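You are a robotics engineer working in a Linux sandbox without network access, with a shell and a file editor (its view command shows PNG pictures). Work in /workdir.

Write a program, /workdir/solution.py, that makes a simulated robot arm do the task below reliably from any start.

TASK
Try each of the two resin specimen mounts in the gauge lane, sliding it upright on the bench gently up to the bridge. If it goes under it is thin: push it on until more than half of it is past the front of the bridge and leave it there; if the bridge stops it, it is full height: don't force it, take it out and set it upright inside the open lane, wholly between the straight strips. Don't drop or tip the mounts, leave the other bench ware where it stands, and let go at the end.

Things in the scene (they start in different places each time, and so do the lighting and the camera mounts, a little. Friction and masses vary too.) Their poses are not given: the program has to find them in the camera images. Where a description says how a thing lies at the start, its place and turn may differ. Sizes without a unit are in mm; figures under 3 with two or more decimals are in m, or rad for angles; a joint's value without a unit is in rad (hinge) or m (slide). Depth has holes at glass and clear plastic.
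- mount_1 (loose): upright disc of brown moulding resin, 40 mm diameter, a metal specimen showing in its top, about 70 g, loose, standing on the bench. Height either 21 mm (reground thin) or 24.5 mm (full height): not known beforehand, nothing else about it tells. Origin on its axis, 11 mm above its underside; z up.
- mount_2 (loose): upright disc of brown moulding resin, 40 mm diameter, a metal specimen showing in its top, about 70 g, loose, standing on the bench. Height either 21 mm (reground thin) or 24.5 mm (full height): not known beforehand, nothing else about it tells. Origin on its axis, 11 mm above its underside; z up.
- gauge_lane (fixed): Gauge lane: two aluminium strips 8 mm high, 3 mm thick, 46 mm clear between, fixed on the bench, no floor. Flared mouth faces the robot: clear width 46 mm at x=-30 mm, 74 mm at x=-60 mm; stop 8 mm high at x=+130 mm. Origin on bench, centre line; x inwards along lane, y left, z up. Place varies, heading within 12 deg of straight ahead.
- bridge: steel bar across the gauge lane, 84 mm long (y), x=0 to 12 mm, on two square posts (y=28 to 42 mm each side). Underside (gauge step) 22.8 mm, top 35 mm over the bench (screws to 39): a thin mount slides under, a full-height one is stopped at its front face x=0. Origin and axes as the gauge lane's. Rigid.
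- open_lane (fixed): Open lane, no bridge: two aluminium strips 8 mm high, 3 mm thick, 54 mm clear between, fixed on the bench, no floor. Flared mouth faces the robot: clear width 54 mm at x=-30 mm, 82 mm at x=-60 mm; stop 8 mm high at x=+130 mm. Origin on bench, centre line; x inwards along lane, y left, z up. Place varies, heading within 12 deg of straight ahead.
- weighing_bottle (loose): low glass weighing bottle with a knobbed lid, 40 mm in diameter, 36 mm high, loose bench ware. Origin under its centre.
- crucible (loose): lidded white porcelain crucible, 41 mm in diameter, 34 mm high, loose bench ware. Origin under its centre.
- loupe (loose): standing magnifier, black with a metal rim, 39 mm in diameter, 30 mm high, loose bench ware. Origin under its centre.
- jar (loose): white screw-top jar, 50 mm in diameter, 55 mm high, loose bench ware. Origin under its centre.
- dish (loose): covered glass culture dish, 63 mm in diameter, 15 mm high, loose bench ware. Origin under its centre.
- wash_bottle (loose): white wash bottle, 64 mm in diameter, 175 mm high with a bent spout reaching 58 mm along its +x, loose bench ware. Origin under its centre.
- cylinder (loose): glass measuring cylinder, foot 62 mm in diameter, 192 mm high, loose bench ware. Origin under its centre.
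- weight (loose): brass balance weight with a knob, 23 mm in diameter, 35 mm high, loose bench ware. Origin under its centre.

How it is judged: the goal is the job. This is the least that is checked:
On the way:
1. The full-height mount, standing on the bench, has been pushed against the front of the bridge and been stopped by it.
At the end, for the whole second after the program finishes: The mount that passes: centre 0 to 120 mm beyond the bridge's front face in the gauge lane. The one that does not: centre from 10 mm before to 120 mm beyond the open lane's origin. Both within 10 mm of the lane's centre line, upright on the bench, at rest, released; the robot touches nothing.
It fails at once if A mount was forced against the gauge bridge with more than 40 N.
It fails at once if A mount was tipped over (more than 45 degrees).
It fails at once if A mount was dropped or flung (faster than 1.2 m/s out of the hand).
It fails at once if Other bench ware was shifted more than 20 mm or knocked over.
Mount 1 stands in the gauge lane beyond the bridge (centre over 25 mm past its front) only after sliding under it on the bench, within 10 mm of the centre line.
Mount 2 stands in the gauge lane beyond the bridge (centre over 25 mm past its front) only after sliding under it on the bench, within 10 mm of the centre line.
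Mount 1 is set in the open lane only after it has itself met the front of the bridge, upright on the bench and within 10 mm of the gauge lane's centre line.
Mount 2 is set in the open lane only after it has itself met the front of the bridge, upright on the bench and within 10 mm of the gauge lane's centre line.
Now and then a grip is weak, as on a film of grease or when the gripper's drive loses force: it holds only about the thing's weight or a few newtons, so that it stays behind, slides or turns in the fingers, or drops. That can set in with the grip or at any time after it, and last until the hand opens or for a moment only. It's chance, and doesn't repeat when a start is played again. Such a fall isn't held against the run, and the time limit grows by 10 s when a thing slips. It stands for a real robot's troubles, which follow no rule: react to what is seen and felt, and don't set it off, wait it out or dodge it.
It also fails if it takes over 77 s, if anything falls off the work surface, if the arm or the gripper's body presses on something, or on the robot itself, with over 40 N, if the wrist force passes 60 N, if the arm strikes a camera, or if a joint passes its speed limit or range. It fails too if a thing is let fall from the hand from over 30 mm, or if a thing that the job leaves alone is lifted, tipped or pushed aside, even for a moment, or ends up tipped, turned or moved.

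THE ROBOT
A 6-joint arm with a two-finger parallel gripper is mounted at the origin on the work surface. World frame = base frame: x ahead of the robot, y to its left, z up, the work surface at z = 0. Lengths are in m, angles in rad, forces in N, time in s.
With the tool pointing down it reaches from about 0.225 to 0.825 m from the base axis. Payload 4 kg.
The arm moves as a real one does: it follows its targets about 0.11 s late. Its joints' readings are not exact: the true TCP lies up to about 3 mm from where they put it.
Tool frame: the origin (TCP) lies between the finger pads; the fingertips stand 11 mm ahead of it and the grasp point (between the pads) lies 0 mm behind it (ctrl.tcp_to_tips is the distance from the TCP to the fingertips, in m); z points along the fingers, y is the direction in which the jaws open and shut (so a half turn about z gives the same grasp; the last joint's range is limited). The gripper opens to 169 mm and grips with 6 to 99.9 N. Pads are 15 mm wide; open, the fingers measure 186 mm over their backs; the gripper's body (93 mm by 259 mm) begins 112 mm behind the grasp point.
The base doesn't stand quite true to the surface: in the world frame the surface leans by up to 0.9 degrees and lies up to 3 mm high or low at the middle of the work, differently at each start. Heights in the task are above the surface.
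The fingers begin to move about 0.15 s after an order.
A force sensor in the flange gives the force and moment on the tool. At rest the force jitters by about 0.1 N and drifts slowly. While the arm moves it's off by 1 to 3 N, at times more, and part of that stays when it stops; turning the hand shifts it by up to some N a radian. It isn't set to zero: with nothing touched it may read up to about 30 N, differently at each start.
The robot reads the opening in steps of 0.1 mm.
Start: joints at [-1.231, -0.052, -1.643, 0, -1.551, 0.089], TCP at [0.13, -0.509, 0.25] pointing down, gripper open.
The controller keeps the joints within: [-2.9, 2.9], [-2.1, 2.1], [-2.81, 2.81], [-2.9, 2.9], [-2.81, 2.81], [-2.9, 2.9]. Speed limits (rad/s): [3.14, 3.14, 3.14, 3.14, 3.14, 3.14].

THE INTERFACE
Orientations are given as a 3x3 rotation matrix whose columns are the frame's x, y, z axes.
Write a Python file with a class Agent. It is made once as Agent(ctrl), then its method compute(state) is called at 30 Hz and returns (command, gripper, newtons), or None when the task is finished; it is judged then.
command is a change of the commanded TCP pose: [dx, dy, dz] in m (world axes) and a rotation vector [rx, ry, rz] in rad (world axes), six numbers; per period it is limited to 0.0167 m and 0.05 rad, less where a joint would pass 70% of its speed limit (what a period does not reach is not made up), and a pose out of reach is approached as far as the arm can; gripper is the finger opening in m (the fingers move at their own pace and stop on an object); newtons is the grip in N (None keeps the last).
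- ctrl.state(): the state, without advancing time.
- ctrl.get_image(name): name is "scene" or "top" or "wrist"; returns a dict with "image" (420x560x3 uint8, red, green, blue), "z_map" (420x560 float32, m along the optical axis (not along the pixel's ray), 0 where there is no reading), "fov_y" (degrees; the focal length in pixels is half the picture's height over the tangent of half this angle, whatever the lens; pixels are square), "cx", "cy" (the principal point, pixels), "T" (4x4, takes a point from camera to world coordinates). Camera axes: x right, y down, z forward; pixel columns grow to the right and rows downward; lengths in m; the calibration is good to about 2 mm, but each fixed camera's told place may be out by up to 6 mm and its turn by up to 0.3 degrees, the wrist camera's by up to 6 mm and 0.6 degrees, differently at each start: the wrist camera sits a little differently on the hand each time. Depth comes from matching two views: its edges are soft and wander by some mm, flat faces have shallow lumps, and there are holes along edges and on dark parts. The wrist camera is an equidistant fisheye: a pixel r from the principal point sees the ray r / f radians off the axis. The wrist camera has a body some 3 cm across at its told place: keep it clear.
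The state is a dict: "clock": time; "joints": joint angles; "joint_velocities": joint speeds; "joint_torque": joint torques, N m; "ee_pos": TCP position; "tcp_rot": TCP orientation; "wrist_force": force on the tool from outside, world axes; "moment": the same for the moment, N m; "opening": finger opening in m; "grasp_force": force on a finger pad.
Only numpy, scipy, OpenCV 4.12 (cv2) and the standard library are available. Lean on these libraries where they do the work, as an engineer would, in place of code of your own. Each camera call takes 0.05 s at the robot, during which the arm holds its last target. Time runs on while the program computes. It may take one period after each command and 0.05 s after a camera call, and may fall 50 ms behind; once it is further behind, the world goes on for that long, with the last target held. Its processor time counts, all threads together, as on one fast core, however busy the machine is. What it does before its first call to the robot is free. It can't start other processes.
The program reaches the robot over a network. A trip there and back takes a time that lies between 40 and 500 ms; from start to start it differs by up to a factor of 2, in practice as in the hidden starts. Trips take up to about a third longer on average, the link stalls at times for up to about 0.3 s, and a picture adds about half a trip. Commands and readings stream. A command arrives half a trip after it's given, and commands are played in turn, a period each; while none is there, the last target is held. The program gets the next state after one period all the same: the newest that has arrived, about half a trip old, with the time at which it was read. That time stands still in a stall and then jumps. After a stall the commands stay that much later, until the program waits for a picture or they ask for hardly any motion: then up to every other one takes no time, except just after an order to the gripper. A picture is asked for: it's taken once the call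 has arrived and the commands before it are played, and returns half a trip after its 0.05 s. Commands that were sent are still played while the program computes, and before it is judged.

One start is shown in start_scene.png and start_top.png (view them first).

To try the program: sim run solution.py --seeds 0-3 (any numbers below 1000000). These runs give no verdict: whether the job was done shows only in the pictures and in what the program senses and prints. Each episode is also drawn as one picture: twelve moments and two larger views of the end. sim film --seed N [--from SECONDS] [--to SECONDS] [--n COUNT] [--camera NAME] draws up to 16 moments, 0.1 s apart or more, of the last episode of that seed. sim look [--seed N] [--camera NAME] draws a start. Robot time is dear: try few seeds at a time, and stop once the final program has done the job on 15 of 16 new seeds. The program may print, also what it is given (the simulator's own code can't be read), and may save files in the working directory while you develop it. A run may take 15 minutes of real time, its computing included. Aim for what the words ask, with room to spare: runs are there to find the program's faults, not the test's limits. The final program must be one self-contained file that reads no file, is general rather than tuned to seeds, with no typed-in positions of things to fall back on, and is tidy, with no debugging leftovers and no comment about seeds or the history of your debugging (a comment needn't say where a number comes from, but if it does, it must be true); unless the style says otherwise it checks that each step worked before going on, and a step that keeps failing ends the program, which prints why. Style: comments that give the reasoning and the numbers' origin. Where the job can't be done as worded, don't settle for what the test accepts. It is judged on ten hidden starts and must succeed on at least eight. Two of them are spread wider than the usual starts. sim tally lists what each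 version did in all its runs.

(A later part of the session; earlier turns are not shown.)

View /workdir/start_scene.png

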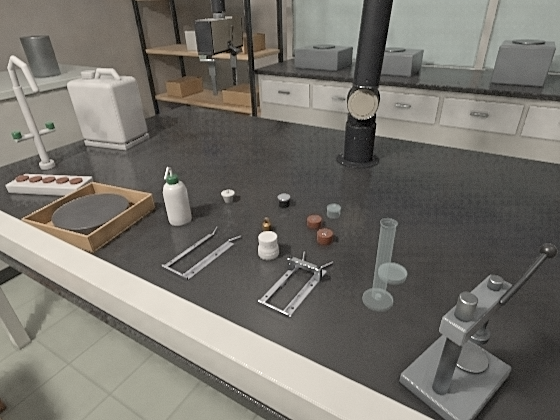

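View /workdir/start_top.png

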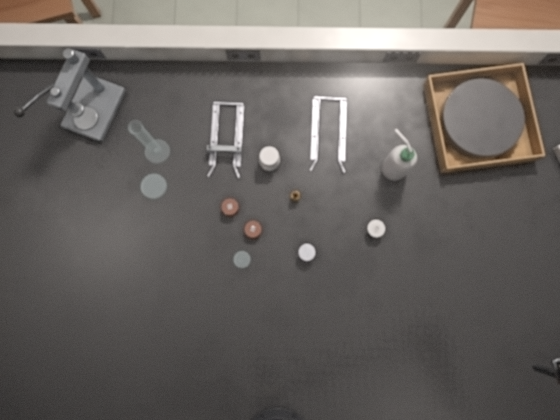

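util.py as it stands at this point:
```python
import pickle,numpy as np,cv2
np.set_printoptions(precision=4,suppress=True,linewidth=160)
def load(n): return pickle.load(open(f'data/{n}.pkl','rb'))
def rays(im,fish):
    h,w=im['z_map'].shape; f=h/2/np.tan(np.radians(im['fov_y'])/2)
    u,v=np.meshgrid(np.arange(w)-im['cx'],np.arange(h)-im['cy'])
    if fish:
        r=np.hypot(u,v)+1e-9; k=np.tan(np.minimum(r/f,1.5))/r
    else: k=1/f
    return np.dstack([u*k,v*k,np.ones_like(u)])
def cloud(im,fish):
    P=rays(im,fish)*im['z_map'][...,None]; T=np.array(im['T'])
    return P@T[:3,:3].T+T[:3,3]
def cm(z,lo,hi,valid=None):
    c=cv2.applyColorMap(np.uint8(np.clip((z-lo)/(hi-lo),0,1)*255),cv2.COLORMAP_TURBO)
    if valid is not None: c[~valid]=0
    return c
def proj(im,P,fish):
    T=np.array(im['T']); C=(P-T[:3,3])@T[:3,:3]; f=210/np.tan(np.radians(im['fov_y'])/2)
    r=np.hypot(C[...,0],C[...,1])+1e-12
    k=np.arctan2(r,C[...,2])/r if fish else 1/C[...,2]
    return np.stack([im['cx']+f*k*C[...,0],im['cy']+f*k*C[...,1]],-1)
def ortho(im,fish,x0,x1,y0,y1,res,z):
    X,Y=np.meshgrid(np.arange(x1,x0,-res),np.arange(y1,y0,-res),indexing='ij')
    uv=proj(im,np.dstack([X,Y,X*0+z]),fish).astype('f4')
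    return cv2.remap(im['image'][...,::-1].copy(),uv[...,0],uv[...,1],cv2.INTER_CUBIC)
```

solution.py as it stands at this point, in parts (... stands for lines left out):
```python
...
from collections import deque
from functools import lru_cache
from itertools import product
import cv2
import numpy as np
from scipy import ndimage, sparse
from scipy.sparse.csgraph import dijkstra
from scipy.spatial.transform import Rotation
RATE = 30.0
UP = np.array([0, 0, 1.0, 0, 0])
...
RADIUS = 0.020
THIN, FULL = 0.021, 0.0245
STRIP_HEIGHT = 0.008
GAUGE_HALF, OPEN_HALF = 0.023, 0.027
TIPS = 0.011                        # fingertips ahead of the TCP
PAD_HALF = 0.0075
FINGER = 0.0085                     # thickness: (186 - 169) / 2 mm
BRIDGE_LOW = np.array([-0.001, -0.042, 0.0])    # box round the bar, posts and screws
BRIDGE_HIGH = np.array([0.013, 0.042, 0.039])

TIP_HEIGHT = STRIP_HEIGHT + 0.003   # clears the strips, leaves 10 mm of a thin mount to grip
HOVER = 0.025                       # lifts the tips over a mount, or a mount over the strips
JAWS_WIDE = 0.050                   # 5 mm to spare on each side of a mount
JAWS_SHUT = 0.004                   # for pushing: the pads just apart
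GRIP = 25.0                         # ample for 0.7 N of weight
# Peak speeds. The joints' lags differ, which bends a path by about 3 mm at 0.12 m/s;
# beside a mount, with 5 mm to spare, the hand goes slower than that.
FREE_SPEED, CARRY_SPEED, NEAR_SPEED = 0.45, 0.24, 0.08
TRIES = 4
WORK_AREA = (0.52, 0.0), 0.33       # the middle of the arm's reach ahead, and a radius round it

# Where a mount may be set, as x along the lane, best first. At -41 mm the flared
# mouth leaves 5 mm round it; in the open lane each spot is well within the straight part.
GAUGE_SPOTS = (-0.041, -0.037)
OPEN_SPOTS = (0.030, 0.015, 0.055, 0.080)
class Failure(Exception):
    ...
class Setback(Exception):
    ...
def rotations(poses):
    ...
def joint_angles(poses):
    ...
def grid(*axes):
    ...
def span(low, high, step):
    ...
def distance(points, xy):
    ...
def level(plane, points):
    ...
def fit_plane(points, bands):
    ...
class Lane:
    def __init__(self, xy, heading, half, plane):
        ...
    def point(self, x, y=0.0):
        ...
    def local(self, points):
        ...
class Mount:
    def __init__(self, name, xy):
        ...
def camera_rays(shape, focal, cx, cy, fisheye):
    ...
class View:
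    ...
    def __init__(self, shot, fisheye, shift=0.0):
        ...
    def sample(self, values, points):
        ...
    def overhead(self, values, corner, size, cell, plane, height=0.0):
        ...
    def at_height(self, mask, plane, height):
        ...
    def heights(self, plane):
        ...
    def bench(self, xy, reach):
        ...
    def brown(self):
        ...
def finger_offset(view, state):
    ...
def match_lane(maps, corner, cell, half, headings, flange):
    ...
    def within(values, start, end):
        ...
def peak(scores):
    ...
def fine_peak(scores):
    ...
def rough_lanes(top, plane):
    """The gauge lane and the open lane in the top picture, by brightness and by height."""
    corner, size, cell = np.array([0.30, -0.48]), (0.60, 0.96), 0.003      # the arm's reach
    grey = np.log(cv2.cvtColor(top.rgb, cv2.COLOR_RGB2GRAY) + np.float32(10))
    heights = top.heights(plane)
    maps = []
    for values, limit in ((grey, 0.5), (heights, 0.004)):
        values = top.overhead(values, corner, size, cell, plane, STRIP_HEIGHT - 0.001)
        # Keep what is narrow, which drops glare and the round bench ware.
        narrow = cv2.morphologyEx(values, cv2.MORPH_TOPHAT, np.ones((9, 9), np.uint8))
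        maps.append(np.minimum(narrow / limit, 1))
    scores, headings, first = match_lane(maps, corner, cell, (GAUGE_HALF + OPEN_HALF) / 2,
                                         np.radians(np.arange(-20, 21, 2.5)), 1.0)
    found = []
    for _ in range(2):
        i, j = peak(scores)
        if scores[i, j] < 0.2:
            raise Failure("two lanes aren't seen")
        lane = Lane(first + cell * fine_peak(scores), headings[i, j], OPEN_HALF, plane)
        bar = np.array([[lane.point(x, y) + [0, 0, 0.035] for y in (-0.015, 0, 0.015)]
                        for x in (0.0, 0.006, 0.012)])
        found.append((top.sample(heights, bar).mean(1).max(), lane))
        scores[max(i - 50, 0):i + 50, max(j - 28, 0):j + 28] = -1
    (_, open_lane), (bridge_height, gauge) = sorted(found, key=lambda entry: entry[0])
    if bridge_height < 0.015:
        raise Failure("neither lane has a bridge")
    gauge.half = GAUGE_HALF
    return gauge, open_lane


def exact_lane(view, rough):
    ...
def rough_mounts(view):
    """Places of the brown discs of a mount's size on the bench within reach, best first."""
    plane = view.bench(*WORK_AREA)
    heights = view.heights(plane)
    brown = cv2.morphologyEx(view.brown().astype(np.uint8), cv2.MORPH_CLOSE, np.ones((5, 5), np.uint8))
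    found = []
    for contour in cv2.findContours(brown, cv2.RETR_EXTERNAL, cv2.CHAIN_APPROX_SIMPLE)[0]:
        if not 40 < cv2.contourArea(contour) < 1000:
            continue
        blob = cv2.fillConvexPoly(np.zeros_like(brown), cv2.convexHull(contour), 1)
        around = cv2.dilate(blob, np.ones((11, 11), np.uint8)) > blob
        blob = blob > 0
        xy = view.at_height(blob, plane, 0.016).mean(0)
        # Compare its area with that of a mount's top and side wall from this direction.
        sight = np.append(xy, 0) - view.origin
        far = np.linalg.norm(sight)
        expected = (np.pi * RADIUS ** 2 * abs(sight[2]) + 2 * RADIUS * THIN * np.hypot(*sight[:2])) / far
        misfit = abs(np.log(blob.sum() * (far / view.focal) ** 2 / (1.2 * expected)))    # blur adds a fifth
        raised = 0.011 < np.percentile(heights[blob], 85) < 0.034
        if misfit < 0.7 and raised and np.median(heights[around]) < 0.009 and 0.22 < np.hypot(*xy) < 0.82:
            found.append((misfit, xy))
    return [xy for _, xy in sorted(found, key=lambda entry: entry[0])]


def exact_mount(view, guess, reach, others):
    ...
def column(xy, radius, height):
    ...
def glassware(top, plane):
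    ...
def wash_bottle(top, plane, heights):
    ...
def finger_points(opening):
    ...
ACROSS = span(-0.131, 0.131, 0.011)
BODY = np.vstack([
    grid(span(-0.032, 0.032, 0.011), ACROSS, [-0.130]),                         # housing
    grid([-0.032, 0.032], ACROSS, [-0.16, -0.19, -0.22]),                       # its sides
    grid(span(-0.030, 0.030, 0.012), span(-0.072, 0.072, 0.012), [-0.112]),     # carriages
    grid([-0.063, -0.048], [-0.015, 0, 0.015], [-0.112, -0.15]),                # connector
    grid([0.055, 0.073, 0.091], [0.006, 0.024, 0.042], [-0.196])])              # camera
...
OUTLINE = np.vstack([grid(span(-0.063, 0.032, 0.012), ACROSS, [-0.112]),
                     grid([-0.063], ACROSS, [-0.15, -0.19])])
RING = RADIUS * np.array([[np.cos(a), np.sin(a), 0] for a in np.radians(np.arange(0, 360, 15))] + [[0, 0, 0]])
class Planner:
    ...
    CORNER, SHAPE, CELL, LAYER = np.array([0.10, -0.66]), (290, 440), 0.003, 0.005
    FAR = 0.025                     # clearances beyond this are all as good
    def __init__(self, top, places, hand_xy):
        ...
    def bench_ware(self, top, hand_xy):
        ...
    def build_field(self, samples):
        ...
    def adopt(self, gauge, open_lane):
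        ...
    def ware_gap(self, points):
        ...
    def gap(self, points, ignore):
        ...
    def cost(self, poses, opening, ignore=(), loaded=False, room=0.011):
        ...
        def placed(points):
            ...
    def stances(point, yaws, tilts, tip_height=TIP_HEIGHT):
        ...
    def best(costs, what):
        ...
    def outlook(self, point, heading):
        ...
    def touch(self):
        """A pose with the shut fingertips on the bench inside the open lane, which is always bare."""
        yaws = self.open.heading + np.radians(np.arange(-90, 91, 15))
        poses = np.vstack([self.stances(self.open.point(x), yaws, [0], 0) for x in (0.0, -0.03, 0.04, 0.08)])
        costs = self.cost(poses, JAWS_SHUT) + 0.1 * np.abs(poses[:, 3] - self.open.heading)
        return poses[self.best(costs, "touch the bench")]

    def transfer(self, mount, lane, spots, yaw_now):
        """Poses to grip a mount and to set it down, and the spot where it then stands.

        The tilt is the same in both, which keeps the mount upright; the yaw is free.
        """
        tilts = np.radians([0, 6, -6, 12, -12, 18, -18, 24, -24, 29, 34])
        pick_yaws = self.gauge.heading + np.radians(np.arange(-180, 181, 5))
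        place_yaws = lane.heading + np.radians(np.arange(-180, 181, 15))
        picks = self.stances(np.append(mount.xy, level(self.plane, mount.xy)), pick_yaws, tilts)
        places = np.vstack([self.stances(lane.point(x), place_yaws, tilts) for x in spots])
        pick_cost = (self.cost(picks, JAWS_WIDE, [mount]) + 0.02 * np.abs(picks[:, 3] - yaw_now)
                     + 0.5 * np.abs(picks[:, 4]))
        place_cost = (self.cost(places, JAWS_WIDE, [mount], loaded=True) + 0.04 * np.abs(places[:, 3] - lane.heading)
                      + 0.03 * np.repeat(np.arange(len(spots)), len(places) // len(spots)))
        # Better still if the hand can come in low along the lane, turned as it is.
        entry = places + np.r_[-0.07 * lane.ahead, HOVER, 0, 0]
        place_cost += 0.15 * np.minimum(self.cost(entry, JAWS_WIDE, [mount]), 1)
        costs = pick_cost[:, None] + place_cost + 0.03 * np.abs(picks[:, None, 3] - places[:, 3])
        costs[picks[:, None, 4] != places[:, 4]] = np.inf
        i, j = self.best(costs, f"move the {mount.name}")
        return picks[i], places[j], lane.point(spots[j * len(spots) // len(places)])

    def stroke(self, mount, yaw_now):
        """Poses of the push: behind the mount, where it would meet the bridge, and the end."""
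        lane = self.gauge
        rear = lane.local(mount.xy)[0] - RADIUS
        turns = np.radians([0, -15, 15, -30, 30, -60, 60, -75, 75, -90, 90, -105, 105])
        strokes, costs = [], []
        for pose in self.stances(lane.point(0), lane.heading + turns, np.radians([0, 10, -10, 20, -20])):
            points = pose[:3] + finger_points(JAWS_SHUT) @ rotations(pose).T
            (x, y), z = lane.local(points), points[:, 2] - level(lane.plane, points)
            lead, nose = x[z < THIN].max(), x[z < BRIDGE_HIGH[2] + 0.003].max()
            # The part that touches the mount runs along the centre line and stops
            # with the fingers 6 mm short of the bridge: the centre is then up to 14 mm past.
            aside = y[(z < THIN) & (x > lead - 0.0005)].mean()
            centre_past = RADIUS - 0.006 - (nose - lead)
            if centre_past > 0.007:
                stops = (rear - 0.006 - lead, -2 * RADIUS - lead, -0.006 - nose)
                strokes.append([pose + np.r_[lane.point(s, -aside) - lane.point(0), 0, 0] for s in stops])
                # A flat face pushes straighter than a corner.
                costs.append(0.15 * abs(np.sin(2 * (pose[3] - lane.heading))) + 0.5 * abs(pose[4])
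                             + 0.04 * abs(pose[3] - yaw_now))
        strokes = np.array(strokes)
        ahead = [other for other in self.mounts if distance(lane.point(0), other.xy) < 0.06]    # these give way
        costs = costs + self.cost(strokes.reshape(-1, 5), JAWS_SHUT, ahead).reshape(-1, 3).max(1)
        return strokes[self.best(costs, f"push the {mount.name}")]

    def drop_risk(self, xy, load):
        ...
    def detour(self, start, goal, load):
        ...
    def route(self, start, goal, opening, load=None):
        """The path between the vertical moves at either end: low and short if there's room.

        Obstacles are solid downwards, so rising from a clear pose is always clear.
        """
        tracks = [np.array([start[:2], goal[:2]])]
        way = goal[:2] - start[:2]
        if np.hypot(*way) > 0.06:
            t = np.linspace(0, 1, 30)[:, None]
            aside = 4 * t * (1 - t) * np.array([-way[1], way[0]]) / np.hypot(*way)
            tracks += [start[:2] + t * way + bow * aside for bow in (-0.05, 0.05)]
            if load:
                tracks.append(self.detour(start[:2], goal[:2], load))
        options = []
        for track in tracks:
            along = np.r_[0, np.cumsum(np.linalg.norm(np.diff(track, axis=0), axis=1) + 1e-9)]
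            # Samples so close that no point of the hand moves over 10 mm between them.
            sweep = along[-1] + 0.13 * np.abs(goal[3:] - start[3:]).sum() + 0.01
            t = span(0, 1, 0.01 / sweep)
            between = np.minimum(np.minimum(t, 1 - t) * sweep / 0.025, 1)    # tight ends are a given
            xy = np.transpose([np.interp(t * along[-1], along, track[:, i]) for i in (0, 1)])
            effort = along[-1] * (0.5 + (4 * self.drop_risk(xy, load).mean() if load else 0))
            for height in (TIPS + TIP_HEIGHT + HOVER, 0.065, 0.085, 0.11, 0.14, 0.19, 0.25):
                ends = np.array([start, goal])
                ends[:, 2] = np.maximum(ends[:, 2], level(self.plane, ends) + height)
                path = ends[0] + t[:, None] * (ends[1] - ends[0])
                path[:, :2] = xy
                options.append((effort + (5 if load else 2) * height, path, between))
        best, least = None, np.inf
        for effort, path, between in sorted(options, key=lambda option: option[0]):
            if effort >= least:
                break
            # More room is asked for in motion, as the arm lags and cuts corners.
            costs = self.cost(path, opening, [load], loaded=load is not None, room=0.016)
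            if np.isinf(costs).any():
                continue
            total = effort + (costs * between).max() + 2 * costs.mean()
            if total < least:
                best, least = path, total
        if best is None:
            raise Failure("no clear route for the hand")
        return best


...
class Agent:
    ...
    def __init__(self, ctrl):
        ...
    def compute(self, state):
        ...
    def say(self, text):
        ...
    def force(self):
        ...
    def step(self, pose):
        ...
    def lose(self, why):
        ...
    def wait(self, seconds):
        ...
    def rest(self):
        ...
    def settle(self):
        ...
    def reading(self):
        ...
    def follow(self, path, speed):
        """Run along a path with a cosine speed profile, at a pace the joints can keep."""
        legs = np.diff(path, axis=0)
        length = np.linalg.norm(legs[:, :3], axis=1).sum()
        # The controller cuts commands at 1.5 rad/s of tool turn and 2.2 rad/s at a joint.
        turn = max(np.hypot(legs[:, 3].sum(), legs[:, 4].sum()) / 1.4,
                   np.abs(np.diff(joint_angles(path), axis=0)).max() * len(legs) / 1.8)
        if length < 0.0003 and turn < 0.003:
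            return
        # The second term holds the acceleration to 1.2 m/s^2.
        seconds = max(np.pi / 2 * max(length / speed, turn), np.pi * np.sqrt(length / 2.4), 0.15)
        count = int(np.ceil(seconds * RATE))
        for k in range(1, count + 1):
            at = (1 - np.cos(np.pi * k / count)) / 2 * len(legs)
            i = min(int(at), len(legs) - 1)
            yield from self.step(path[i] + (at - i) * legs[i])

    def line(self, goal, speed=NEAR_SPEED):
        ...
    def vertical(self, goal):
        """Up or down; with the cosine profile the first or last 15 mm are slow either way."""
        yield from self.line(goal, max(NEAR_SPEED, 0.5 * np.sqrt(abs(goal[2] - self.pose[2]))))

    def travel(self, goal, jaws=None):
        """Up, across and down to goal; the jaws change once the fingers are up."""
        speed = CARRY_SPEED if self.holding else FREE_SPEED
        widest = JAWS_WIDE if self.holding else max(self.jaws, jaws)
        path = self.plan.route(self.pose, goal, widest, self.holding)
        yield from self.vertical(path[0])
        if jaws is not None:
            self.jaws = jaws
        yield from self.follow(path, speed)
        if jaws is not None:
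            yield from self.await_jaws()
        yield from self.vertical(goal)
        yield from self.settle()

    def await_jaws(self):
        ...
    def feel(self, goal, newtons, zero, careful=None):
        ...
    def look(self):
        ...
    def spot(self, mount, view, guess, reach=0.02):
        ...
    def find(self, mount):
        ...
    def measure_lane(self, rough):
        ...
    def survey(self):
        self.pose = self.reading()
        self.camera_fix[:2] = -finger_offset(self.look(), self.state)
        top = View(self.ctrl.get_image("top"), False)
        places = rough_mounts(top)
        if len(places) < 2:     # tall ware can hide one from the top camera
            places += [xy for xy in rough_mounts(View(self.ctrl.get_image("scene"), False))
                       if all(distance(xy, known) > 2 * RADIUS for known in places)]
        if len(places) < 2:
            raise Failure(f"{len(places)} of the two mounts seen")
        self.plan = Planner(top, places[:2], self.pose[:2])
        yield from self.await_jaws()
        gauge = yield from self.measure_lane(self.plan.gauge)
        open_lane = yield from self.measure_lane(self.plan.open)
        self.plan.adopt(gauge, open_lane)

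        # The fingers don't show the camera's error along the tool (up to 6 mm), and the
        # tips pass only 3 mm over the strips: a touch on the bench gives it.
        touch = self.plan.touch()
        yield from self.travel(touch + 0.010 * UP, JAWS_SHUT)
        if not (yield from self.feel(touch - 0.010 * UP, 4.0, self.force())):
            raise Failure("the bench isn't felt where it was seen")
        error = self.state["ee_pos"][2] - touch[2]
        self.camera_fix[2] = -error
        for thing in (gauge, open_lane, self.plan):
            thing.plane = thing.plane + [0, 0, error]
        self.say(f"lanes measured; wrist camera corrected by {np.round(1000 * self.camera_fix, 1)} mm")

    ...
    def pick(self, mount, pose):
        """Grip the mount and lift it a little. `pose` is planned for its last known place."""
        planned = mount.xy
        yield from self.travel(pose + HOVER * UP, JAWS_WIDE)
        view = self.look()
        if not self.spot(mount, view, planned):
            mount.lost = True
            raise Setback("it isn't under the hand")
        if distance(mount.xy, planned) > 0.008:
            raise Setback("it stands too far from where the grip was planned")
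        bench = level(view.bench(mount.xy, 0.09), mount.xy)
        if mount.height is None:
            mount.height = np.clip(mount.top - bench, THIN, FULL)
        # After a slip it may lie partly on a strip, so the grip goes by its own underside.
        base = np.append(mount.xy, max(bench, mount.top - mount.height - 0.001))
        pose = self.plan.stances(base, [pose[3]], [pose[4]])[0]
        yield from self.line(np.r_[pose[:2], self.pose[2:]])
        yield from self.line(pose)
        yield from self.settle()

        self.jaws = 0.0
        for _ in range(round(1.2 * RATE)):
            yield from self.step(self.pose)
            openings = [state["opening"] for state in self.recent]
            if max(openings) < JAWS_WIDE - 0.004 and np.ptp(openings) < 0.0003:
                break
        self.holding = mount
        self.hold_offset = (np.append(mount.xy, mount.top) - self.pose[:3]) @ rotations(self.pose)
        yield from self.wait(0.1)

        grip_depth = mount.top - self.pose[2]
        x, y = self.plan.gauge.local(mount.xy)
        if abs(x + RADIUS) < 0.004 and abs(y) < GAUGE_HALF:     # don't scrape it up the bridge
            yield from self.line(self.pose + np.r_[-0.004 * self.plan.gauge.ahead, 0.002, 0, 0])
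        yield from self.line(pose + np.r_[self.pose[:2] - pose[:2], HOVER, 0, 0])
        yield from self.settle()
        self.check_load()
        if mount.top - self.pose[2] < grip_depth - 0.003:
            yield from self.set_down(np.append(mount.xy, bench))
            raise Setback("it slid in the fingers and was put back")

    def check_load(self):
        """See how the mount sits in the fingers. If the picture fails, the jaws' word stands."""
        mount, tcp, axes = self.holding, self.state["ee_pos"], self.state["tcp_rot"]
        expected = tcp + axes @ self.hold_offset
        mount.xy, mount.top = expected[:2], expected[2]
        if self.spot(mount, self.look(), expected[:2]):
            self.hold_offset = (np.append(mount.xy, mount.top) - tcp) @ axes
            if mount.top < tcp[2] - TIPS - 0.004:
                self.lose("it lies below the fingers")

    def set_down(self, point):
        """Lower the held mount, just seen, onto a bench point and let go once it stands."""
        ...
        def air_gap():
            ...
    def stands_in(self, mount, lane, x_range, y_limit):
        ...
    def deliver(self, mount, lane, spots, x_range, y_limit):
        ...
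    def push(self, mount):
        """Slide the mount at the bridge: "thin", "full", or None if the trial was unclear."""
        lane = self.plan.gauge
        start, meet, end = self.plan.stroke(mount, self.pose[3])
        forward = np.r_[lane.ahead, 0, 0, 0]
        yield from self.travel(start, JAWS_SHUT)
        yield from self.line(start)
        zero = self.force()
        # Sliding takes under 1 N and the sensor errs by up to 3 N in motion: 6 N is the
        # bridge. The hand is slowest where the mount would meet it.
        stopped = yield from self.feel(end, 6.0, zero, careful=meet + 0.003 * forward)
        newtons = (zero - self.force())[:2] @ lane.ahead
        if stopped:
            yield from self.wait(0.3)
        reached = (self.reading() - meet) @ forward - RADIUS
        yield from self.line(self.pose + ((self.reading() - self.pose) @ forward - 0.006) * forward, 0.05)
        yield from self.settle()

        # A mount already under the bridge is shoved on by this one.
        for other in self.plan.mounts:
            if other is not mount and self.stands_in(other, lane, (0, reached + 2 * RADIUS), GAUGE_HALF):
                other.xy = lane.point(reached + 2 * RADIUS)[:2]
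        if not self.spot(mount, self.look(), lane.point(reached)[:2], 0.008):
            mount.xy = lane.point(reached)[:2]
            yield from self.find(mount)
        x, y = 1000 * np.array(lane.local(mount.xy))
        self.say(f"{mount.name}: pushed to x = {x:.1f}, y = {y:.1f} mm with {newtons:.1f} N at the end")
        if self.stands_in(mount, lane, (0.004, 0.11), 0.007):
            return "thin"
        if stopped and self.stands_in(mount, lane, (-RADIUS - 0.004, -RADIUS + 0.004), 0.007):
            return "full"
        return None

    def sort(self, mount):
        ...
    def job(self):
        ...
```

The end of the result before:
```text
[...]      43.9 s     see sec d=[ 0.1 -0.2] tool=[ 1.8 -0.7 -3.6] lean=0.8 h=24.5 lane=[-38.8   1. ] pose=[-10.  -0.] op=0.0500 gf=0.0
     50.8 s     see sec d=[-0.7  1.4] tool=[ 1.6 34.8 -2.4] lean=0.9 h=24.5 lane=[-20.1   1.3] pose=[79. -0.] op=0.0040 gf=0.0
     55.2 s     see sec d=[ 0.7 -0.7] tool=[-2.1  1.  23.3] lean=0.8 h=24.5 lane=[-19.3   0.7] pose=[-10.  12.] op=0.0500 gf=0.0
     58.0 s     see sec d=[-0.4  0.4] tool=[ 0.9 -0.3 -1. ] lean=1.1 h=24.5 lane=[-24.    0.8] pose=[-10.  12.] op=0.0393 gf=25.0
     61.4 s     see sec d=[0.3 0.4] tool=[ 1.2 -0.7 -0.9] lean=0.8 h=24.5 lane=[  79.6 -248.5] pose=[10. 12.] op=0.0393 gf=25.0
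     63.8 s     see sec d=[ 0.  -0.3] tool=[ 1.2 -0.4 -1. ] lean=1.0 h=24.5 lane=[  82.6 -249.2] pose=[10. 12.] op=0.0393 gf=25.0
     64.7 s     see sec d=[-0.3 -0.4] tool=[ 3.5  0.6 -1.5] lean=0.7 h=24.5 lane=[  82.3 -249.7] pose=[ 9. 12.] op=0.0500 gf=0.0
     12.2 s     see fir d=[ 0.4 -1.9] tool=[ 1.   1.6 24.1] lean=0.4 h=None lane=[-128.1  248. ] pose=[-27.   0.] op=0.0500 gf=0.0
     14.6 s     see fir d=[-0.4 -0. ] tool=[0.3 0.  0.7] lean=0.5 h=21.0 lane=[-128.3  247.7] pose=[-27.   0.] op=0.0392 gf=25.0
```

```bash
cd /workdir; python3 - <<'E'
s=open('solution.py').read()
def rep(a,b):
    global s
    assert s.count(a)==1,(a,s.count(a)); s=s.replace(a,b)
def between(a,b,new):
    global s
    i=s.index(a);j=s.index(b,i);s=s[:i]+new+s[j:]
rep("""+ 0.5 * abs(pose[4])
                             + 0.04 * abs(pose[3] - yaw_now))""","""+ 0.3 * abs(pose[4])
                             + 0.15 * abs(pose[3] - yaw_now))""")
between("            # More room is asked","        if best is None",'''            for every in (5, 1):        # a coarse pass turns most paths down cheaply
                # More room is asked for in motion, as the arm lags and cuts corners.
                costs = self.cost(path[::every], opening, [load], loaded=load is not None, room=0.016)
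                if np.isinf(costs).any():
                    break
                total = effort + (costs * between[::every]).max() + 2 * costs.sum() / len(path)
                if total >= least:
                    break
            else:
                best, least = path, total
''')
rep("with a cosine speed profile,","with sine ramps of speed,")
between("        # The second term holds","            i = min(int(at)",'''        # A ramp of up to 0.5 s covers 2/pi of what full speed would; the square root
        # holds the acceleration of short moves to 1.2 m/s^2.
        cruise = max(length / speed, turn)
        seconds = max(min(np.pi / 2 * cruise, cruise + 1 - 2 / np.pi), np.pi * np.sqrt(min(length, 0.2) / 2.4), 0.15)
        times = np.arange(0.5, np.ceil(seconds * RATE)) / RATE
        ramp = np.minimum(np.minimum(times, times[::-1]) / min(0.5, seconds / 2), 1)
        progress = np.cumsum(np.sin(np.pi / 2 * ramp))
        for at in progress / progress[-1] * len(legs):
''')
rep("with the cosine profile the first or last 15 mm are slow either way.","a longer move may be faster, as its ramps keep the ends slow.")
rep('''        top = View(self.ctrl.get_image("top"), False)
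''','''        yield from self.step(self.pose)     # the jaws start to close while the layout is worked out
        top = View(self.ctrl.get_image("top"), False)
''')
rep("""        yield from self.await_jaws()
        yield from self.settle()
        if not self.spot(mount, self.look(), mount.xy):""","""        yield from self.await_jaws()
        if not self.spot(mount, self.look(), mount.xy):""")
open('solution.py','w').write(s)
E
cat solution.py wrap.txt > dev.py; cat dev.py - > inj.py <<'E'
_B=Agent
class Agent(_B):
    n=0;drop=None
    def set_down(s,point):
        s.n+=1
        if s.n==1: point=point+np.r_[.013*s.plan.gauge.left+.005*s.plan.gauge.ahead,0]
        yield from super().set_down(point)
    def compute(s,st):
        r=super().compute(st)
        if s.holding and s.drop is None and s.n>=2 and s.where().endswith('travel/follow'):
            x,y=s.plan.open.local(s.pose)
            if -.06<x<.03 and abs(y)<.035: s.drop=6; s.say('INJECT')
        if s.drop and r: s.drop-=1; return r[0],.046,r[2]
        return r
E
sim run inj.py --seeds 2 > a.txt; cat a.txt
```

```text
seed 2: ran (70.41 s, 1.46 s of it while the program computed)
  peaks (forces smoothed over 0.04 s; joint_speed as a share of its limit): {'wrist_N': 25.74, 'joint_speed': 0.37}
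  printed:
      8.6 s  lanes measured; wrist camera corrected by [ 5.7 -1.1 -0.6] mm
     10.9 s     see fir d=[-0.2  0.8] tool=[-0.6 -1.1 24.4] lean=0.2 h=None lane=[-105.2 -254.3] pose=[-10.   0.] op=0.0500 gf=0.0
     13.4 s     see fir d=[0.2 0.1] tool=[ 0.4 -0.2  0.6] lean=0.3 h=21.0 lane=[-105.1 -253.9] pose=[-10.  -0.] op=0.0392 gf=25.0
     15.7 s     see fir d=[ 0.1 -0.3] tool=[0.6 0.1 0.8] lean=0.3 h=21.0 lane=[-40.3  -0.2] pose=[-10.   0.] op=0.0392 gf=25.0
     17.7 s     see fir d=[-0.2  0.3] tool=[ 0.4 -0.2  0.5] lean=0.6 h=21.0 lane=[-34.8  14.7] pose=[-9.  0.] op=0.0392 gf=25.1
     18.2 s     see fir d=[-2.3 -3.4] tool=[0.  2.6 0.6] lean=15.6 h=21.0 lane=[-36.5  10.9] pose=[-9.  0.] op=0.0488 gf=0.0
     20.0 s     see fir d=[-0.  -0.2] tool=[ 0.7 -1.  17.4] lean=15.8 h=21.0 lane=[-36.5  10.7] pose=[-10.  -0.] op=0.0500 gf=0.0
     22.3 s     see fir d=[-0.2 -2.2] tool=[ 0.1  2.4 -0.2] lean=14.6 h=21.0 lane=[-36.3   8.4] pose=[-9.  0.] op=0.0405 gf=24.3
     23.1 s     see fir d=[-0.   0.3] tool=[ 0.   2.1 -0.1] lean=14.4 h=21.0 lane=[-40.5  -3.2] pose=[-10.  -0.] op=0.0405 gf=24.3
     25.8 s     see fir d=[ 0.4 -0.4] tool=[ 0.5  2.5 -0.3] lean=14.0 h=21.0 lane=[-39.8   0.1] pose=[-10.  -0.] op=0.0405 gf=24.5
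     26.3 s     see fir d=[1.1 3.4] tool=[ 0.9 -1.   2.7] lean=0.2 h=21.0 lane=[-39.3   3.6] pose=[-10.  -0.] op=0.0488 gf=0.0
     33.5 s     see fir d=[-1.5  0.3] tool=[33.2  0.   7.6] lean=0.8 h=21.0 lane=[12.4  0.1] pose=[-10.  10.] op=0.0040 gf=0.0
     33.5 s  first mount: pushed to x = 12.4, y = 0.1 mm with 1.5 N at the end
     33.5 s  first mount is thin and stays under the bridge
     36.6 s     see sec d=[0.3 1. ] tool=[-0.1 -0.  21.5] lean=0.3 h=None lane=[ -42.8 -440.2] pose=[-9.  0.] op=0.0500 gf=0.0
     39.0 s     see sec d=[-0.2 -1.3] tool=[ 0.3  0.  -2.9] lean=0.6 h=24.5 lane=[ -42.9 -441.6] pose=[-10.  -0.] op=0.0393 gf=25.0
     42.0 s     see sec d=[ 0.2 -0.1] tool=[ 0.5  0.1 -2.8] lean=0.4 h=24.5 lane=[-40.6   0.2] pose=[-9.  0.] op=0.0393 gf=25.0
     44.6 s     see sec d=[-0.2  0. ] tool=[ 0.3  0.1 -3. ] lean=0.5 h=24.5 lane=[-41.   -0.3] pose=[-9.  0.] op=0.0393 gf=25.0
     45.1 s     see sec d=[-0.1 -0.1] tool=[ 0.4  0.7 -3.6] lean=0.3 h=24.5 lane=[-41.   -0.5] pose=[-9.  0.] op=0.0487 gf=0.0
     50.7 s     see sec d=[-1.4  0.1] tool=[32.9 -0.2  4.5] lean=0.2 h=24.5 lane=[-19.4  -0.2] pose=[-10.  10.] op=0.0040 gf=0.0
     50.7 s  second mount: pushed to x = -19.4, y = -0.2 mm with 11.2 N at the end
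     53.2 s     see sec d=[ 0.2 -0.4] tool=[ 1.4  1.5 22.4] lean=0.1 h=24.5 lane=[-19.1  -0.5] pose=[-9. -0.] op=0.0500 gf=0.0
     55.7 s     see sec d=[-0.9 -0.9] tool=[-1.3  0.1 -3. ] lean=0.3 h=24.5 lane=[-23.8  -1.7] pose=[-9.  0.] op=0.0393 gf=25.0
     57.8 s  INJECT
     58.5 s  second mount: it slipped out of the fingers
     60.0 s     see sec d=[-45.2   3.3] tool=[15.3 -4.4 66.8] lean=0.7 h=24.5 lane=[  25.6 -232.4] pose=[-1. -0.] op=0.0500 gf=0.0
     61.4 s     see sec d=[0.4 0.1] tool=[ 0.6  0.3 22.2] lean=0.3 h=24.5 lane=[  26.  -232.2] pose=[-10.   0.] op=0.0500 gf=0.0
     64.0 s     see sec d=[-0.1  0. ] tool=[-0.6  0.1 -2.5] lean=0.4 h=24.5 lane=[  25.8 -232.3] pose=[-10.   0.] op=0.0393 gf=25.0
     65.1 s     see sec d=[0.3 0.2] tool=[-0.4 -0.2 -2.4] lean=0.4 h=24.5 lane=[  78.2 -231.5] pose=[-10.   0.] op=0.0393 gf=25.0
     67.2 s     see sec d=[ 0.1 -0.1] tool=[-0.2 -0.  -2.6] lean=0.5 h=24.5 lane=[  79.8 -232. ] pose=[-10.   0.] op=0.0393 gf=25.0
     67.7 s     see sec d=[-0.  -0.3] tool=[-0.2  0.2 -3.1] lean=0.5 h=24.5 lane=[  79.8 -232.3] pose=[-10.   0.] op=0.0484 gf=0.0
     67.7 s  second mount is full height and stands in the open lane at x = 31.4, y = -0.5 mm
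     67.7 s  done
    data/r_1799218533.327.pkl
seed 2 drawn, picture: /workdir/pics/film_33_2.png
1 run
```

```bash
cd /workdir; cp solution.py old.py; python3 - <<'E'
s=open('solution.py').read()
def rep(a,b):
    global s
    assert s.count(a)==1,(a,s.count(a)); s=s.replace(a,b)
rep("""        places = np.vstack([self.stances(lane.point(x), place_yaws""","""        set_back = np.zeros(len(picks))
        if self.at_bridge(mount):
            # Gripping with the pads' front half keeps the fingers further from the bridge,
            # which lets the hand turn further away from tall ware beside the lane.
            picks = picks[np.abs(picks[:, 3] - self.gauge.heading) < np.radians(35)]
            set_back = np.repeat([0, 0.0035], len(picks))
            picks = np.tile(picks, (2, 1))
            picks[:, :2] -= set_back[:, None] * np.c_[np.cos(picks[:, 3]), np.sin(picks[:, 3])]
        places = np.vstack([self.stances(lane.point(x), place_yaws""")
rep("+ 0.5 * np.abs(picks[:, 4]))","+ 0.5 * np.abs(picks[:, 4]) + 15 * set_back)")
rep("""    def transfer(self""","""    def at_bridge(self, mount):
        return distance(self.gauge.point(-RADIUS), mount.xy) < 0.006

    def transfer(self""")
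rep("""        x, y = self.plan.gauge.local(mount.xy)
        if abs(x + RADIUS) < 0.004 and abs(y) < GAUGE_HALF:     # don't""","""        if self.plan.at_bridge(mount):      # don't""")
rep("""        base = np.append(mount.xy, max(bench, mount.top - mount.height - 0.001))
        pose = self.plan.stances(base, [pose[3]], [pose[4]])[0]
""","""        underside = max(bench, mount.top - mount.height - 0.001)
        pose = pose + np.r_[mount.xy - planned, underside - level(self.plan.plane, planned), 0, 0]
""")
rep("""                self.lose("it lies below the fingers")
""","""                self.lose("it lies below the fingers")
        elif self.state["grasp_force"] < 0.05:
            self.lose("it is neither seen nor felt in the fingers")
""")
rep("the jaws' word stands.","the pads' word stands.")
rep("np.arange(-20, 21, 2.5)","np.arange(-25, 26, 2.5)")
rep("(0.60, 0.96), 0.003","(0.65, 0.96), 0.003")
open('solution.py','w').write(s)
E
cat > mc.py <<'E'
from util import *
import solution as S,old as O
cv2.setNumThreads(1)
rng=np.random.default_rng(0);res=[]
while len(res)<120:
    side=-1 if len(res)<80 else 1
    g=np.array([rng.uniform(.52,.70),side*rng.uniform(.16,.27)]);h=np.radians(rng.uniform(-12,12))
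    b=np.array([rng.uniform(.55,.665),rng.uniform(-.37,-.28)]) if side<0 else np.array([rng.uniform(.63,.73),rng.uniform(.29,.37)]);a=np.radians(rng.uniform(-45,55))
    x,y=S.Lane(g,h,0,None).local(b)
    if not .085<abs(y)<.15: continue
    if side<0: w=[S.column(b,.033,.11),S.column(b,.025,.12),S.column(b,.018,.141)]+[S.column(b+s*np.array([np.cos(a),np.sin(a)]),.007,.176) for s in S.span(0,.055,.005)]
    else: w=[S.column(b,.031,.036),S.column(b,.019,.194)]
    r=[]
    for M in (O,S):
        p=M.Planner.__new__(M.Planner);p.plane=np.zeros(3);p.corner=p.CORNER;p.gauge=M.Lane(g,h,.023,p.plane);p.open=M.Lane(g+[0,-side*.27],0,.027,p.plane)
        m=M.Mount('m',np.array([.42,0]));p.mounts=[m];p.build_field(np.vstack(w))
        try:
            A,B,pt=p.transfer(m,p.gauge,M.GAUGE_SPOTS,0);p.route(A+.025*M.UP,B+.025*M.UP,.05,m);m.xy=pt[:2];st=p.stroke(m,B[3]);p.route(B,st[0],.05);m.xy=p.gauge.point(-.02)[:2]
            q,B,pt=p.transfer(m,p.open,M.OPEN_SPOTS,0);p.route(st[1]-np.r_[.006*p.gauge.ahead,0,0,0],q+.025*M.UP,.05);p.route(q+.025*M.UP-np.r_[.004*p.gauge.ahead,0,0,0],B+.025*M.UP,.05,m)
            R=M.rotations(q);r.append((round(np.degrees(q[3]-h)),round(np.degrees(q[4])),round(1e3*p.gap(q[:3]+M.finger_points(.05)@R.T,[m]).min()),round(1e3*p.ware_gap(q[:3]+M.BODY@R.T).min())))
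        except M.Failure as e: r.append(str(e))
    res.append(r)
    if any(isinstance(k,str) or k[3]<14 or k[2]<5 for k in r): print(side,'lane x %.2f rel %d %d spout %d'%(g[0],x*1e3,y*1e3,np.degrees(a-h)),r)
print([sum(isinstance(r[i],str) for r in res) for i in(0,1)])
E
OMP_NUM_THREADS=1 python3 mc.py
```

```text
-1 lane x 0.63 rel -60 -120 spout 57 [(-10, 34, 4, 15), (-10, 34, 8, 17)]
-1 lane x 0.69 rel -95 -102 spout 27 ['no clear route for the hand', (0, -24, 5, 40)]
-1 lane x 0.68 rel -74 -145 spout 19 [(-10, 34, 4, 16), (-10, 34, 8, 17)]
-1 lane x 0.64 rel -49 -125 spout 28 [(-10, 34, 4, 25), (-10, 34, 8, 29)]
-1 lane x 0.68 rel -73 -121 spout 23 ['no clear route for the hand', (-15, 34, 5, 20)]
-1 lane x 0.62 rel -46 -97 spout -17 [(-10, 34, 4, 22), (-10, 34, 8, 25)]
-1 lane x 0.66 rel -94 -92 spout -19 [(0, -24, 2, 43), (0, -24, 5, 37)]
-1 lane x 0.65 rel -95 -112 spout 9 [(-170, 6, 3, 17), (0, -24, 5, 37)]
-1 lane x 0.62 rel -60 -126 spout 1 [(-10, 34, 4, 17), (-10, 34, 8, 20)]
-1 lane x 0.68 rel -58 -110 spout -30 [(-10, 34, 4, 16), (-10, 34, 8, 19)]
-1 lane x 0.69 rel -61 -107 spout 23 [(-10, 34, 4, 14), (-15, 34, 5, 25)]
-1 lane x 0.65 rel -72 -104 spout 25 [(0, -24, 2, 21), (-20, 34, 2, 22)]
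-1 lane x 0.67 rel -79 -123 spout 1 [(0, -24, 2, 26), (-20, 34, 2, 25)]
-1 lane x 0.68 rel -64 -147 spout 2 [(-10, 34, 4, 23), (-10, 34, 8, 25)]
[2, 0]
```

```bash
cd /workdir; python3 - <<'E'
s=open('solution.py').read()
def rep(a,b):
    global s
    assert s.count(a)==1,(a,s.count(a)); s=s.replace(a,b)
rep("""# Peak speeds. The joints' lags differ, which bends a path by about 3 mm at 0.12 m/s;
# beside a mount, with 5 mm to spare, the hand goes slower than that.""","""# Peak speeds. The arm strays about 3 mm from its path at 0.12 m/s, so beside a mount,
# with 5 mm to spare, the hand goes slower than that.""")
rep("Sliding takes under 1 N","Sliding takes about 1 N")
rep("    # blur adds a fifth","    # 1.2 allows for blur")
open('solution.py','w').write(s)
E
sed -n '/^# -* the job/,$p' solution.py; awk 'length>120' solution.py; wc -l solution.py; OMP_NUM_THREADS=1 python3 t1.py | grep -c -E 'NO |Error'
```

```text
# ------------------------------------------------------------------- the job

class Agent:
    """Steps are generators that yield one command a period."""

    def __init__(self, ctrl):
        self.ctrl = ctrl
        self.steps = self.job()
        self.state = None
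        self.recent = deque(maxlen=4)   # the latest distinct states
        self.pose = None                # commanded, in the terms of the robot's readings
        self.jaws = JAWS_WIDE
        self.calm_at = 0.0              # when the last stall of the link will have worked off
        self.repeats = 0
        self.holding = None
        self.hold_offset = None         # the held mount's top centre, tool axes
        self.camera_fix = np.zeros(3)   # added to the wrist camera's told place, tool axes
        self.plan = None

    def compute(self, state):
        self.state = state
        if not self.recent or state["clock"] > self.recent[-1]["clock"]:
            self.recent.append(state)
            if self.repeats >= 2:
                self.calm_at = state["clock"] + 0.3
            self.repeats = 0
        else:
            self.repeats += 1
        try:
            command = next(self.steps)
        except StopIteration:
            return None
        return command, self.jaws, GRIP

    def say(self, text):
        print(f"{self.state['clock']:5.1f} s  {text}")

    # Motion

    def force(self):
        return np.mean([state["wrist_force"] for state in list(self.recent)[-3:]], axis=0)

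    def step(self, pose):
        """One period's command. The jaws closing further means that the mount is gone."""
        if self.holding and self.state["opening"] < 2 * RADIUS - 0.006:
            self.lose("it slipped out of the fingers")
        turn = Rotation.from_matrix(rotations(pose) @ rotations(self.pose).T).as_rotvec()
        command = np.r_[pose[:3] - self.pose[:3], turn]
        self.pose = pose.copy()
        yield command

    def lose(self, why):
        mount, self.holding = self.holding, None
        mount.xy, mount.lost = self.recent[0]["ee_pos"][:2], True
        raise Setback(why)

    def wait(self, seconds):
        for _ in range(round(seconds * RATE)):
            yield from self.step(self.pose)

    def rest(self):
        """Wait until fresh readings show the arm at rest near its target.

        Just after a stall the arm may stand still with commands yet to be played.
        """
        since = self.state["clock"]
        for _ in range(round(1.5 * RATE)):
            yield from self.step(self.pose)
            old, new = self.recent[0], self.recent[-1]
            if (old["clock"] > max(since + 0.12, self.calm_at)
                    and np.linalg.norm(new["ee_pos"] - old["ee_pos"]) < 0.0004
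                    and np.linalg.norm(new["ee_pos"] - self.pose[:3]) < 0.008):
                return

    def settle(self):
        """Come to rest in free space, then count further moves from where the arm really is."""
        yield from self.rest()
        self.pose = self.reading()

    def reading(self):
        axes = self.state["tcp_rot"]
        yaw = np.arctan2(axes[0, 1], -axes[1, 1])
        if self.pose is not None:
            yaw += 2 * np.pi * np.round((self.pose[3] - yaw) / (2 * np.pi))
        return np.r_[self.state["ee_pos"], yaw, np.arcsin(axes[2, 0])]

    def follow(self, path, speed):
        """Run along a path with sine ramps of speed, at a pace the joints can keep."""
        legs = np.diff(path, axis=0)
        length = np.linalg.norm(legs[:, :3], axis=1).sum()
        # The controller cuts commands at 1.5 rad/s of tool turn and 2.2 rad/s at a joint.
        turn = max(np.hypot(legs[:, 3].sum(), legs[:, 4].sum()) / 1.4,
                   np.abs(np.diff(joint_angles(path), axis=0)).max() * len(legs) / 1.8)
        if length < 0.0003 and turn < 0.003:
            return
        # A ramp of up to 0.5 s covers 2/pi of what full speed would; the square root
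        # holds the acceleration of short moves to 1.2 m/s^2.
        cruise = max(length / speed, turn)
        seconds = max(min(np.pi / 2 * cruise, cruise + 1 - 2 / np.pi), np.pi * np.sqrt(min(length, 0.2) / 2.4), 0.15)
        times = np.arange(0.5, np.ceil(seconds * RATE)) / RATE
        ramp = np.minimum(np.minimum(times, times[::-1]) / min(0.5, seconds / 2), 1)
        progress = np.cumsum(np.sin(np.pi / 2 * ramp))
        for at in progress / progress[-1] * len(legs):
            i = min(int(at), len(legs) - 1)
            yield from self.step(path[i] + (at - i) * legs[i])

    def line(self, goal, speed=NEAR_SPEED):
        yield from self.follow(np.array([self.pose, goal]), speed)

    def vertical(self, goal):
        """Up or down; a longer move may be faster, as its ramps keep the ends slow."""
        yield from self.line(goal, max(NEAR_SPEED, 0.5 * np.sqrt(abs(goal[2] - self.pose[2]))))

    def travel(self, goal, jaws=None):
        """Up, across and down to goal; the jaws change once the fingers are up."""
        speed = CARRY_SPEED if self.holding else FREE_SPEED
        widest = JAWS_WIDE if self.holding else max(self.jaws, jaws)
        path = self.plan.route(self.pose, goal, widest, self.holding)
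        yield from self.vertical(path[0])
        if jaws is not None:
            self.jaws = jaws
        yield from self.follow(path, speed)
        if jaws is not None:
            yield from self.await_jaws()
        yield from self.vertical(goal)
        yield from self.settle()

    def await_jaws(self):
        for _ in range(round(2 * RATE)):
            if abs(self.state["opening"] - self.jaws) < 0.002:
                return
            yield from self.step(self.pose)
        raise Setback("the jaws don't reach their opening")

    def feel(self, goal, newtons, zero, careful=None):
        """Creep to goal; True if something stops the hand with a lasting force first.

        It goes at 10 mm/s, or, given a pose to be `careful` at, only within 7 mm of that.
        The arm gives about 2.4 N/mm sideways and 5.5 N/mm downwards (measured against the
        bridge and the bench). The target never leads the reading by more than `lead`,
        which bounds the force near 20 N however late the readings come.
        """
        way = goal - self.pose
        left = np.linalg.norm(way[:3])
        way /= left
        lead = 0.0035 if abs(way[2]) > 0.7 else 0.007
        held = 0
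        while True:
            if left <= 0 or held > RATE or (zero - self.force()) @ way[:3] > newtons:
                yield from self.rest()
                if (zero - self.force()) @ way[:3] > 0.75 * newtons or held > RATE:
                    return True
                if left <= 0:
                    return False
            ahead = (self.pose[:3] - self.state["ee_pos"]) @ way[:3]
            speed = 0.010 if careful is None or np.linalg.norm((self.pose - careful)[:3]) < 0.007 else 0.024
            advance = min(speed / RATE, left) if ahead < lead else 0.0
            held = 0 if advance else held + 1
            left -= advance
            yield from self.step(self.pose + advance * way)

    # Looking

    def look(self):
        shot = self.ctrl.get_image("wrist")
        return View(shot, True, self.state["tcp_rot"] @ self.camera_fix)

    def spot(self, mount, view, guess, reach=0.02):
        """Update a mount from a wrist picture; False if it isn't seen there."""
        seen = exact_mount(view, guess, reach, [other.xy for other in self.plan.mounts if other is not mount])
        if seen is not None:
            mount.xy, mount.top, mount.lean = seen
        return seen is not None

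    def find(self, mount):
        """Look for a mount that isn't where it was expected, near by and then further off."""
        around = mount.xy
        bearing = np.arctan2(around[1], around[0])
        for offset in ((0, 0), (-0.1, 0), (0, 0.12), (0, -0.12)):
            yield from self.travel(self.plan.outlook(around + offset, bearing), JAWS_WIDE)
            if self.spot(mount, self.look(), around + offset, 0.2):
                mount.lost = False
                if mount.lean > np.radians(40):
                    raise Failure(f"the {mount.name} has tipped over")
                return
        raise Failure(f"the {mount.name} isn't found upright")

    def measure_lane(self, rough):
        for _ in range(2):
            yield from self.travel(self.plan.outlook(rough.point(0.02), rough.heading), JAWS_SHUT)
            lane = exact_lane(self.look(), rough)
            if lane is not None:
                return lane
        raise Failure("a lane isn't recognised from close by")

    def survey(self):
        self.pose = self.reading()
        self.camera_fix[:2] = -finger_offset(self.look(), self.state)
        yield from self.step(self.pose)     # the jaws start to close while the layout is worked out
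        top = View(self.ctrl.get_image("top"), False)
        places = rough_mounts(top)
        if len(places) < 2:     # tall ware can hide one from the top camera
            places += [xy for xy in rough_mounts(View(self.ctrl.get_image("scene"), False))
                       if all(distance(xy, known) > 2 * RADIUS for known in places)]
        if len(places) < 2:
            raise Failure(f"{len(places)} of the two mounts seen")
        self.plan = Planner(top, places[:2], self.pose[:2])
        yield from self.await_jaws()
        gauge = yield from self.measure_lane(self.plan.gauge)
        open_lane = yield from self.measure_lane(self.plan.open)
        self.plan.adopt(gauge, open_lane)

        # The fingers don't show the camera's error along the tool (up to 6 mm), and the
        # tips pass only 3 mm over the strips: a touch on the bench gives it.
        touch = self.plan.touch()
        yield from self.travel(touch + 0.010 * UP, JAWS_SHUT)
        if not (yield from self.feel(touch - 0.010 * UP, 4.0, self.force())):
            raise Failure("the bench isn't felt where it was seen")
        error = self.state["ee_pos"][2] - touch[2]
        self.camera_fix[2] = -error
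        for thing in (gauge, open_lane, self.plan):
            thing.plane = thing.plane + [0, 0, error]
        self.say(f"lanes measured; wrist camera corrected by {np.round(1000 * self.camera_fix, 1)} mm")

    # Handling

    def pick(self, mount, pose):
        """Grip the mount and lift it a little. `pose` is planned for its last known place."""
        planned = mount.xy
        yield from self.travel(pose + HOVER * UP, JAWS_WIDE)
        view = self.look()
        if not self.spot(mount, view, planned):
            mount.lost = True
            raise Setback("it isn't under the hand")
        if distance(mount.xy, planned) > 0.008:
            raise Setback("it stands too far from where the grip was planned")
        bench = level(view.bench(mount.xy, 0.09), mount.xy)
        if mount.height is None:
            mount.height = np.clip(mount.top - bench, THIN, FULL)
        # After a slip it may lie partly on a strip, so the grip goes by its own underside.
        underside = max(bench, mount.top - mount.height - 0.001)
        pose = pose + np.r_[mount.xy - planned, underside - level(self.plan.plane, planned), 0, 0]
        yield from self.line(np.r_[pose[:2], self.pose[2:]])
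        yield from self.line(pose)
        yield from self.settle()

        self.jaws = 0.0
        for _ in range(round(1.2 * RATE)):
            yield from self.step(self.pose)
            openings = [state["opening"] for state in self.recent]
            if max(openings) < JAWS_WIDE - 0.004 and np.ptp(openings) < 0.0003:
                break
        self.holding = mount
        self.hold_offset = (np.append(mount.xy, mount.top) - self.pose[:3]) @ rotations(self.pose)
        yield from self.wait(0.1)

        grip_depth = mount.top - self.pose[2]
        if self.plan.at_bridge(mount):      # don't scrape it up the bridge
            yield from self.line(self.pose + np.r_[-0.004 * self.plan.gauge.ahead, 0.002, 0, 0])
        yield from self.line(pose + np.r_[self.pose[:2] - pose[:2], HOVER, 0, 0])
        yield from self.settle()
        self.check_load()
        if mount.top - self.pose[2] < grip_depth - 0.003:
            yield from self.set_down(np.append(mount.xy, bench))
            raise Setback("it slid in the fingers and was put back")

    def check_load(self):
        """See how the mount sits in the fingers. If the picture fails, the pads' word stands."""
        mount, tcp, axes = self.holding, self.state["ee_pos"], self.state["tcp_rot"]
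        expected = tcp + axes @ self.hold_offset
        mount.xy, mount.top = expected[:2], expected[2]
        if self.spot(mount, self.look(), expected[:2]):
            self.hold_offset = (np.append(mount.xy, mount.top) - tcp) @ axes
            if mount.top < tcp[2] - TIPS - 0.004:
                self.lose("it lies below the fingers")
        elif self.state["grasp_force"] < 0.05:
            self.lose("it is neither seen nor felt in the fingers")

    def set_down(self, point):
        """Lower the held mount, just seen, onto a bench point and let go once it stands."""
        mount = self.holding

        def air_gap():
            return mount.top - mount.height - RADIUS * np.sin(mount.lean) - point[2]

        yield from self.line(self.pose + np.r_[point[:2] - mount.xy, 0, 0, 0])
        landed = self.pose - air_gap() * UP
        if air_gap() > 0.005:
            yield from self.line(landed + 0.004 * UP)
        yield from self.settle()
        if (yield from self.feel(landed - 0.004 * UP, 3.5, self.force())):
            # Take the load off, so that the hand doesn't jump down as the jaws open.
            yield from self.line(np.r_[self.pose[:2], self.state["ee_pos"][2], self.pose[3:]])
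        self.check_load()
        # Resting on a strip would leave 8 mm. Letting go there is harmless, and the
        # caller then finds it out of place; any higher and it would be a drop.
        if air_gap() > STRIP_HEIGHT + 0.003:
            raise Failure(f"something stops the {mount.name} above the bench")
        self.holding, self.jaws = None, JAWS_WIDE
        yield from self.await_jaws()
        if not self.spot(mount, self.look(), mount.xy):
            mount.lost = True
            raise Setback("it isn't seen after letting go")

    def stands_in(self, mount, lane, x_range, y_limit):
        """Whether it was last seen flat on the bench in that part of a lane."""
        if mount.height is None:
            return False
        x, y = lane.local(mount.xy)
        flat = mount.lean < np.radians(7) and mount.top - mount.height - level(lane.plane, mount.xy) < 0.004
        return flat and x_range[0] < x < x_range[1] and abs(y) < y_limit

    def deliver(self, mount, lane, spots, x_range, y_limit):
        """Get a mount to stand in a lane, picking it up again if it slips on the way."""
        for attempt in range(TRIES + 1):
            try:
                if mount.lost:
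                    yield from self.find(mount)
                if self.stands_in(mount, lane, x_range, y_limit):
                    return
                if attempt == TRIES:
                    break
                pick, place, point = self.plan.transfer(mount, lane, spots, self.pose[3])
                yield from self.pick(mount, pick)
                yield from self.travel(place + HOVER * UP)
                self.check_load()
                yield from self.set_down(point)
            except Setback as setback:
                self.say(f"{mount.name}: {setback}")
                yield from self.settle()
        raise Failure(f"the {mount.name} couldn't be set in its lane in {TRIES} tries")

    def push(self, mount):
        """Slide the mount at the bridge: "thin", "full", or None if the trial was unclear."""
        lane = self.plan.gauge
        start, meet, end = self.plan.stroke(mount, self.pose[3])
        forward = np.r_[lane.ahead, 0, 0, 0]
        yield from self.travel(start, JAWS_SHUT)
        yield from self.line(start)
        zero = self.force()
        # Sliding takes about 1 N and the sensor errs by up to 3 N in motion: 6 N is the
        # bridge. The hand is slowest where the mount would meet it.
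        stopped = yield from self.feel(end, 6.0, zero, careful=meet + 0.003 * forward)
        newtons = (zero - self.force())[:2] @ lane.ahead
        if stopped:
            yield from self.wait(0.3)
        reached = (self.reading() - meet) @ forward - RADIUS
        yield from self.line(self.pose + ((self.reading() - self.pose) @ forward - 0.006) * forward, 0.05)
        yield from self.settle()

        # A mount already under the bridge is shoved on by this one.
        for other in self.plan.mounts:
            if other is not mount and self.stands_in(other, lane, (0, reached + 2 * RADIUS), GAUGE_HALF):
                other.xy = lane.point(reached + 2 * RADIUS)[:2]
        if not self.spot(mount, self.look(), lane.point(reached)[:2], 0.008):
            mount.xy = lane.point(reached)[:2]
            yield from self.find(mount)
        x, y = 1000 * np.array(lane.local(mount.xy))
        self.say(f"{mount.name}: pushed to x = {x:.1f}, y = {y:.1f} mm with {newtons:.1f} N at the end")
        if self.stands_in(mount, lane, (0.004, 0.11), 0.007):
            return "thin"
        if stopped and self.stands_in(mount, lane, (-RADIUS - 0.004, -RADIUS + 0.004), 0.007):
            return "full"
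        return None

    def sort(self, mount):
        gauge, open_lane = self.plan.gauge, self.plan.open
        for _ in range(3):
            yield from self.deliver(mount, gauge, GAUGE_SPOTS, (-0.050, 0.005), 0.006)
            verdict = yield from self.push(mount)
            if verdict == "thin":
                self.say(f"{mount.name} is thin and stays under the bridge")
                return
            if verdict == "full":
                yield from self.deliver(mount, open_lane, OPEN_SPOTS, (0.0, 0.11), 0.007)
                x, y = 1000 * np.array(open_lane.local(mount.xy))
                self.say(f"{mount.name} is full height and stands in the open lane at x = {x:.1f}, y = {y:.1f} mm")
                return
        raise Failure(f"the {mount.name} neither goes under the bridge nor is stopped by it")

    def job(self):
        try:
            yield from self.survey()
            for mount in self.plan.mounts:
                yield from self.sort(mount)
            self.say("done")
        except (Failure, Setback) as failure:
            self.say(f"giving up: {failure}")
            if self.holding:        # better held than dropped
                return
        yield from self.vertical(self.pose + 0.05 * UP)
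        yield from self.rest()
1095 solution.py
0
```

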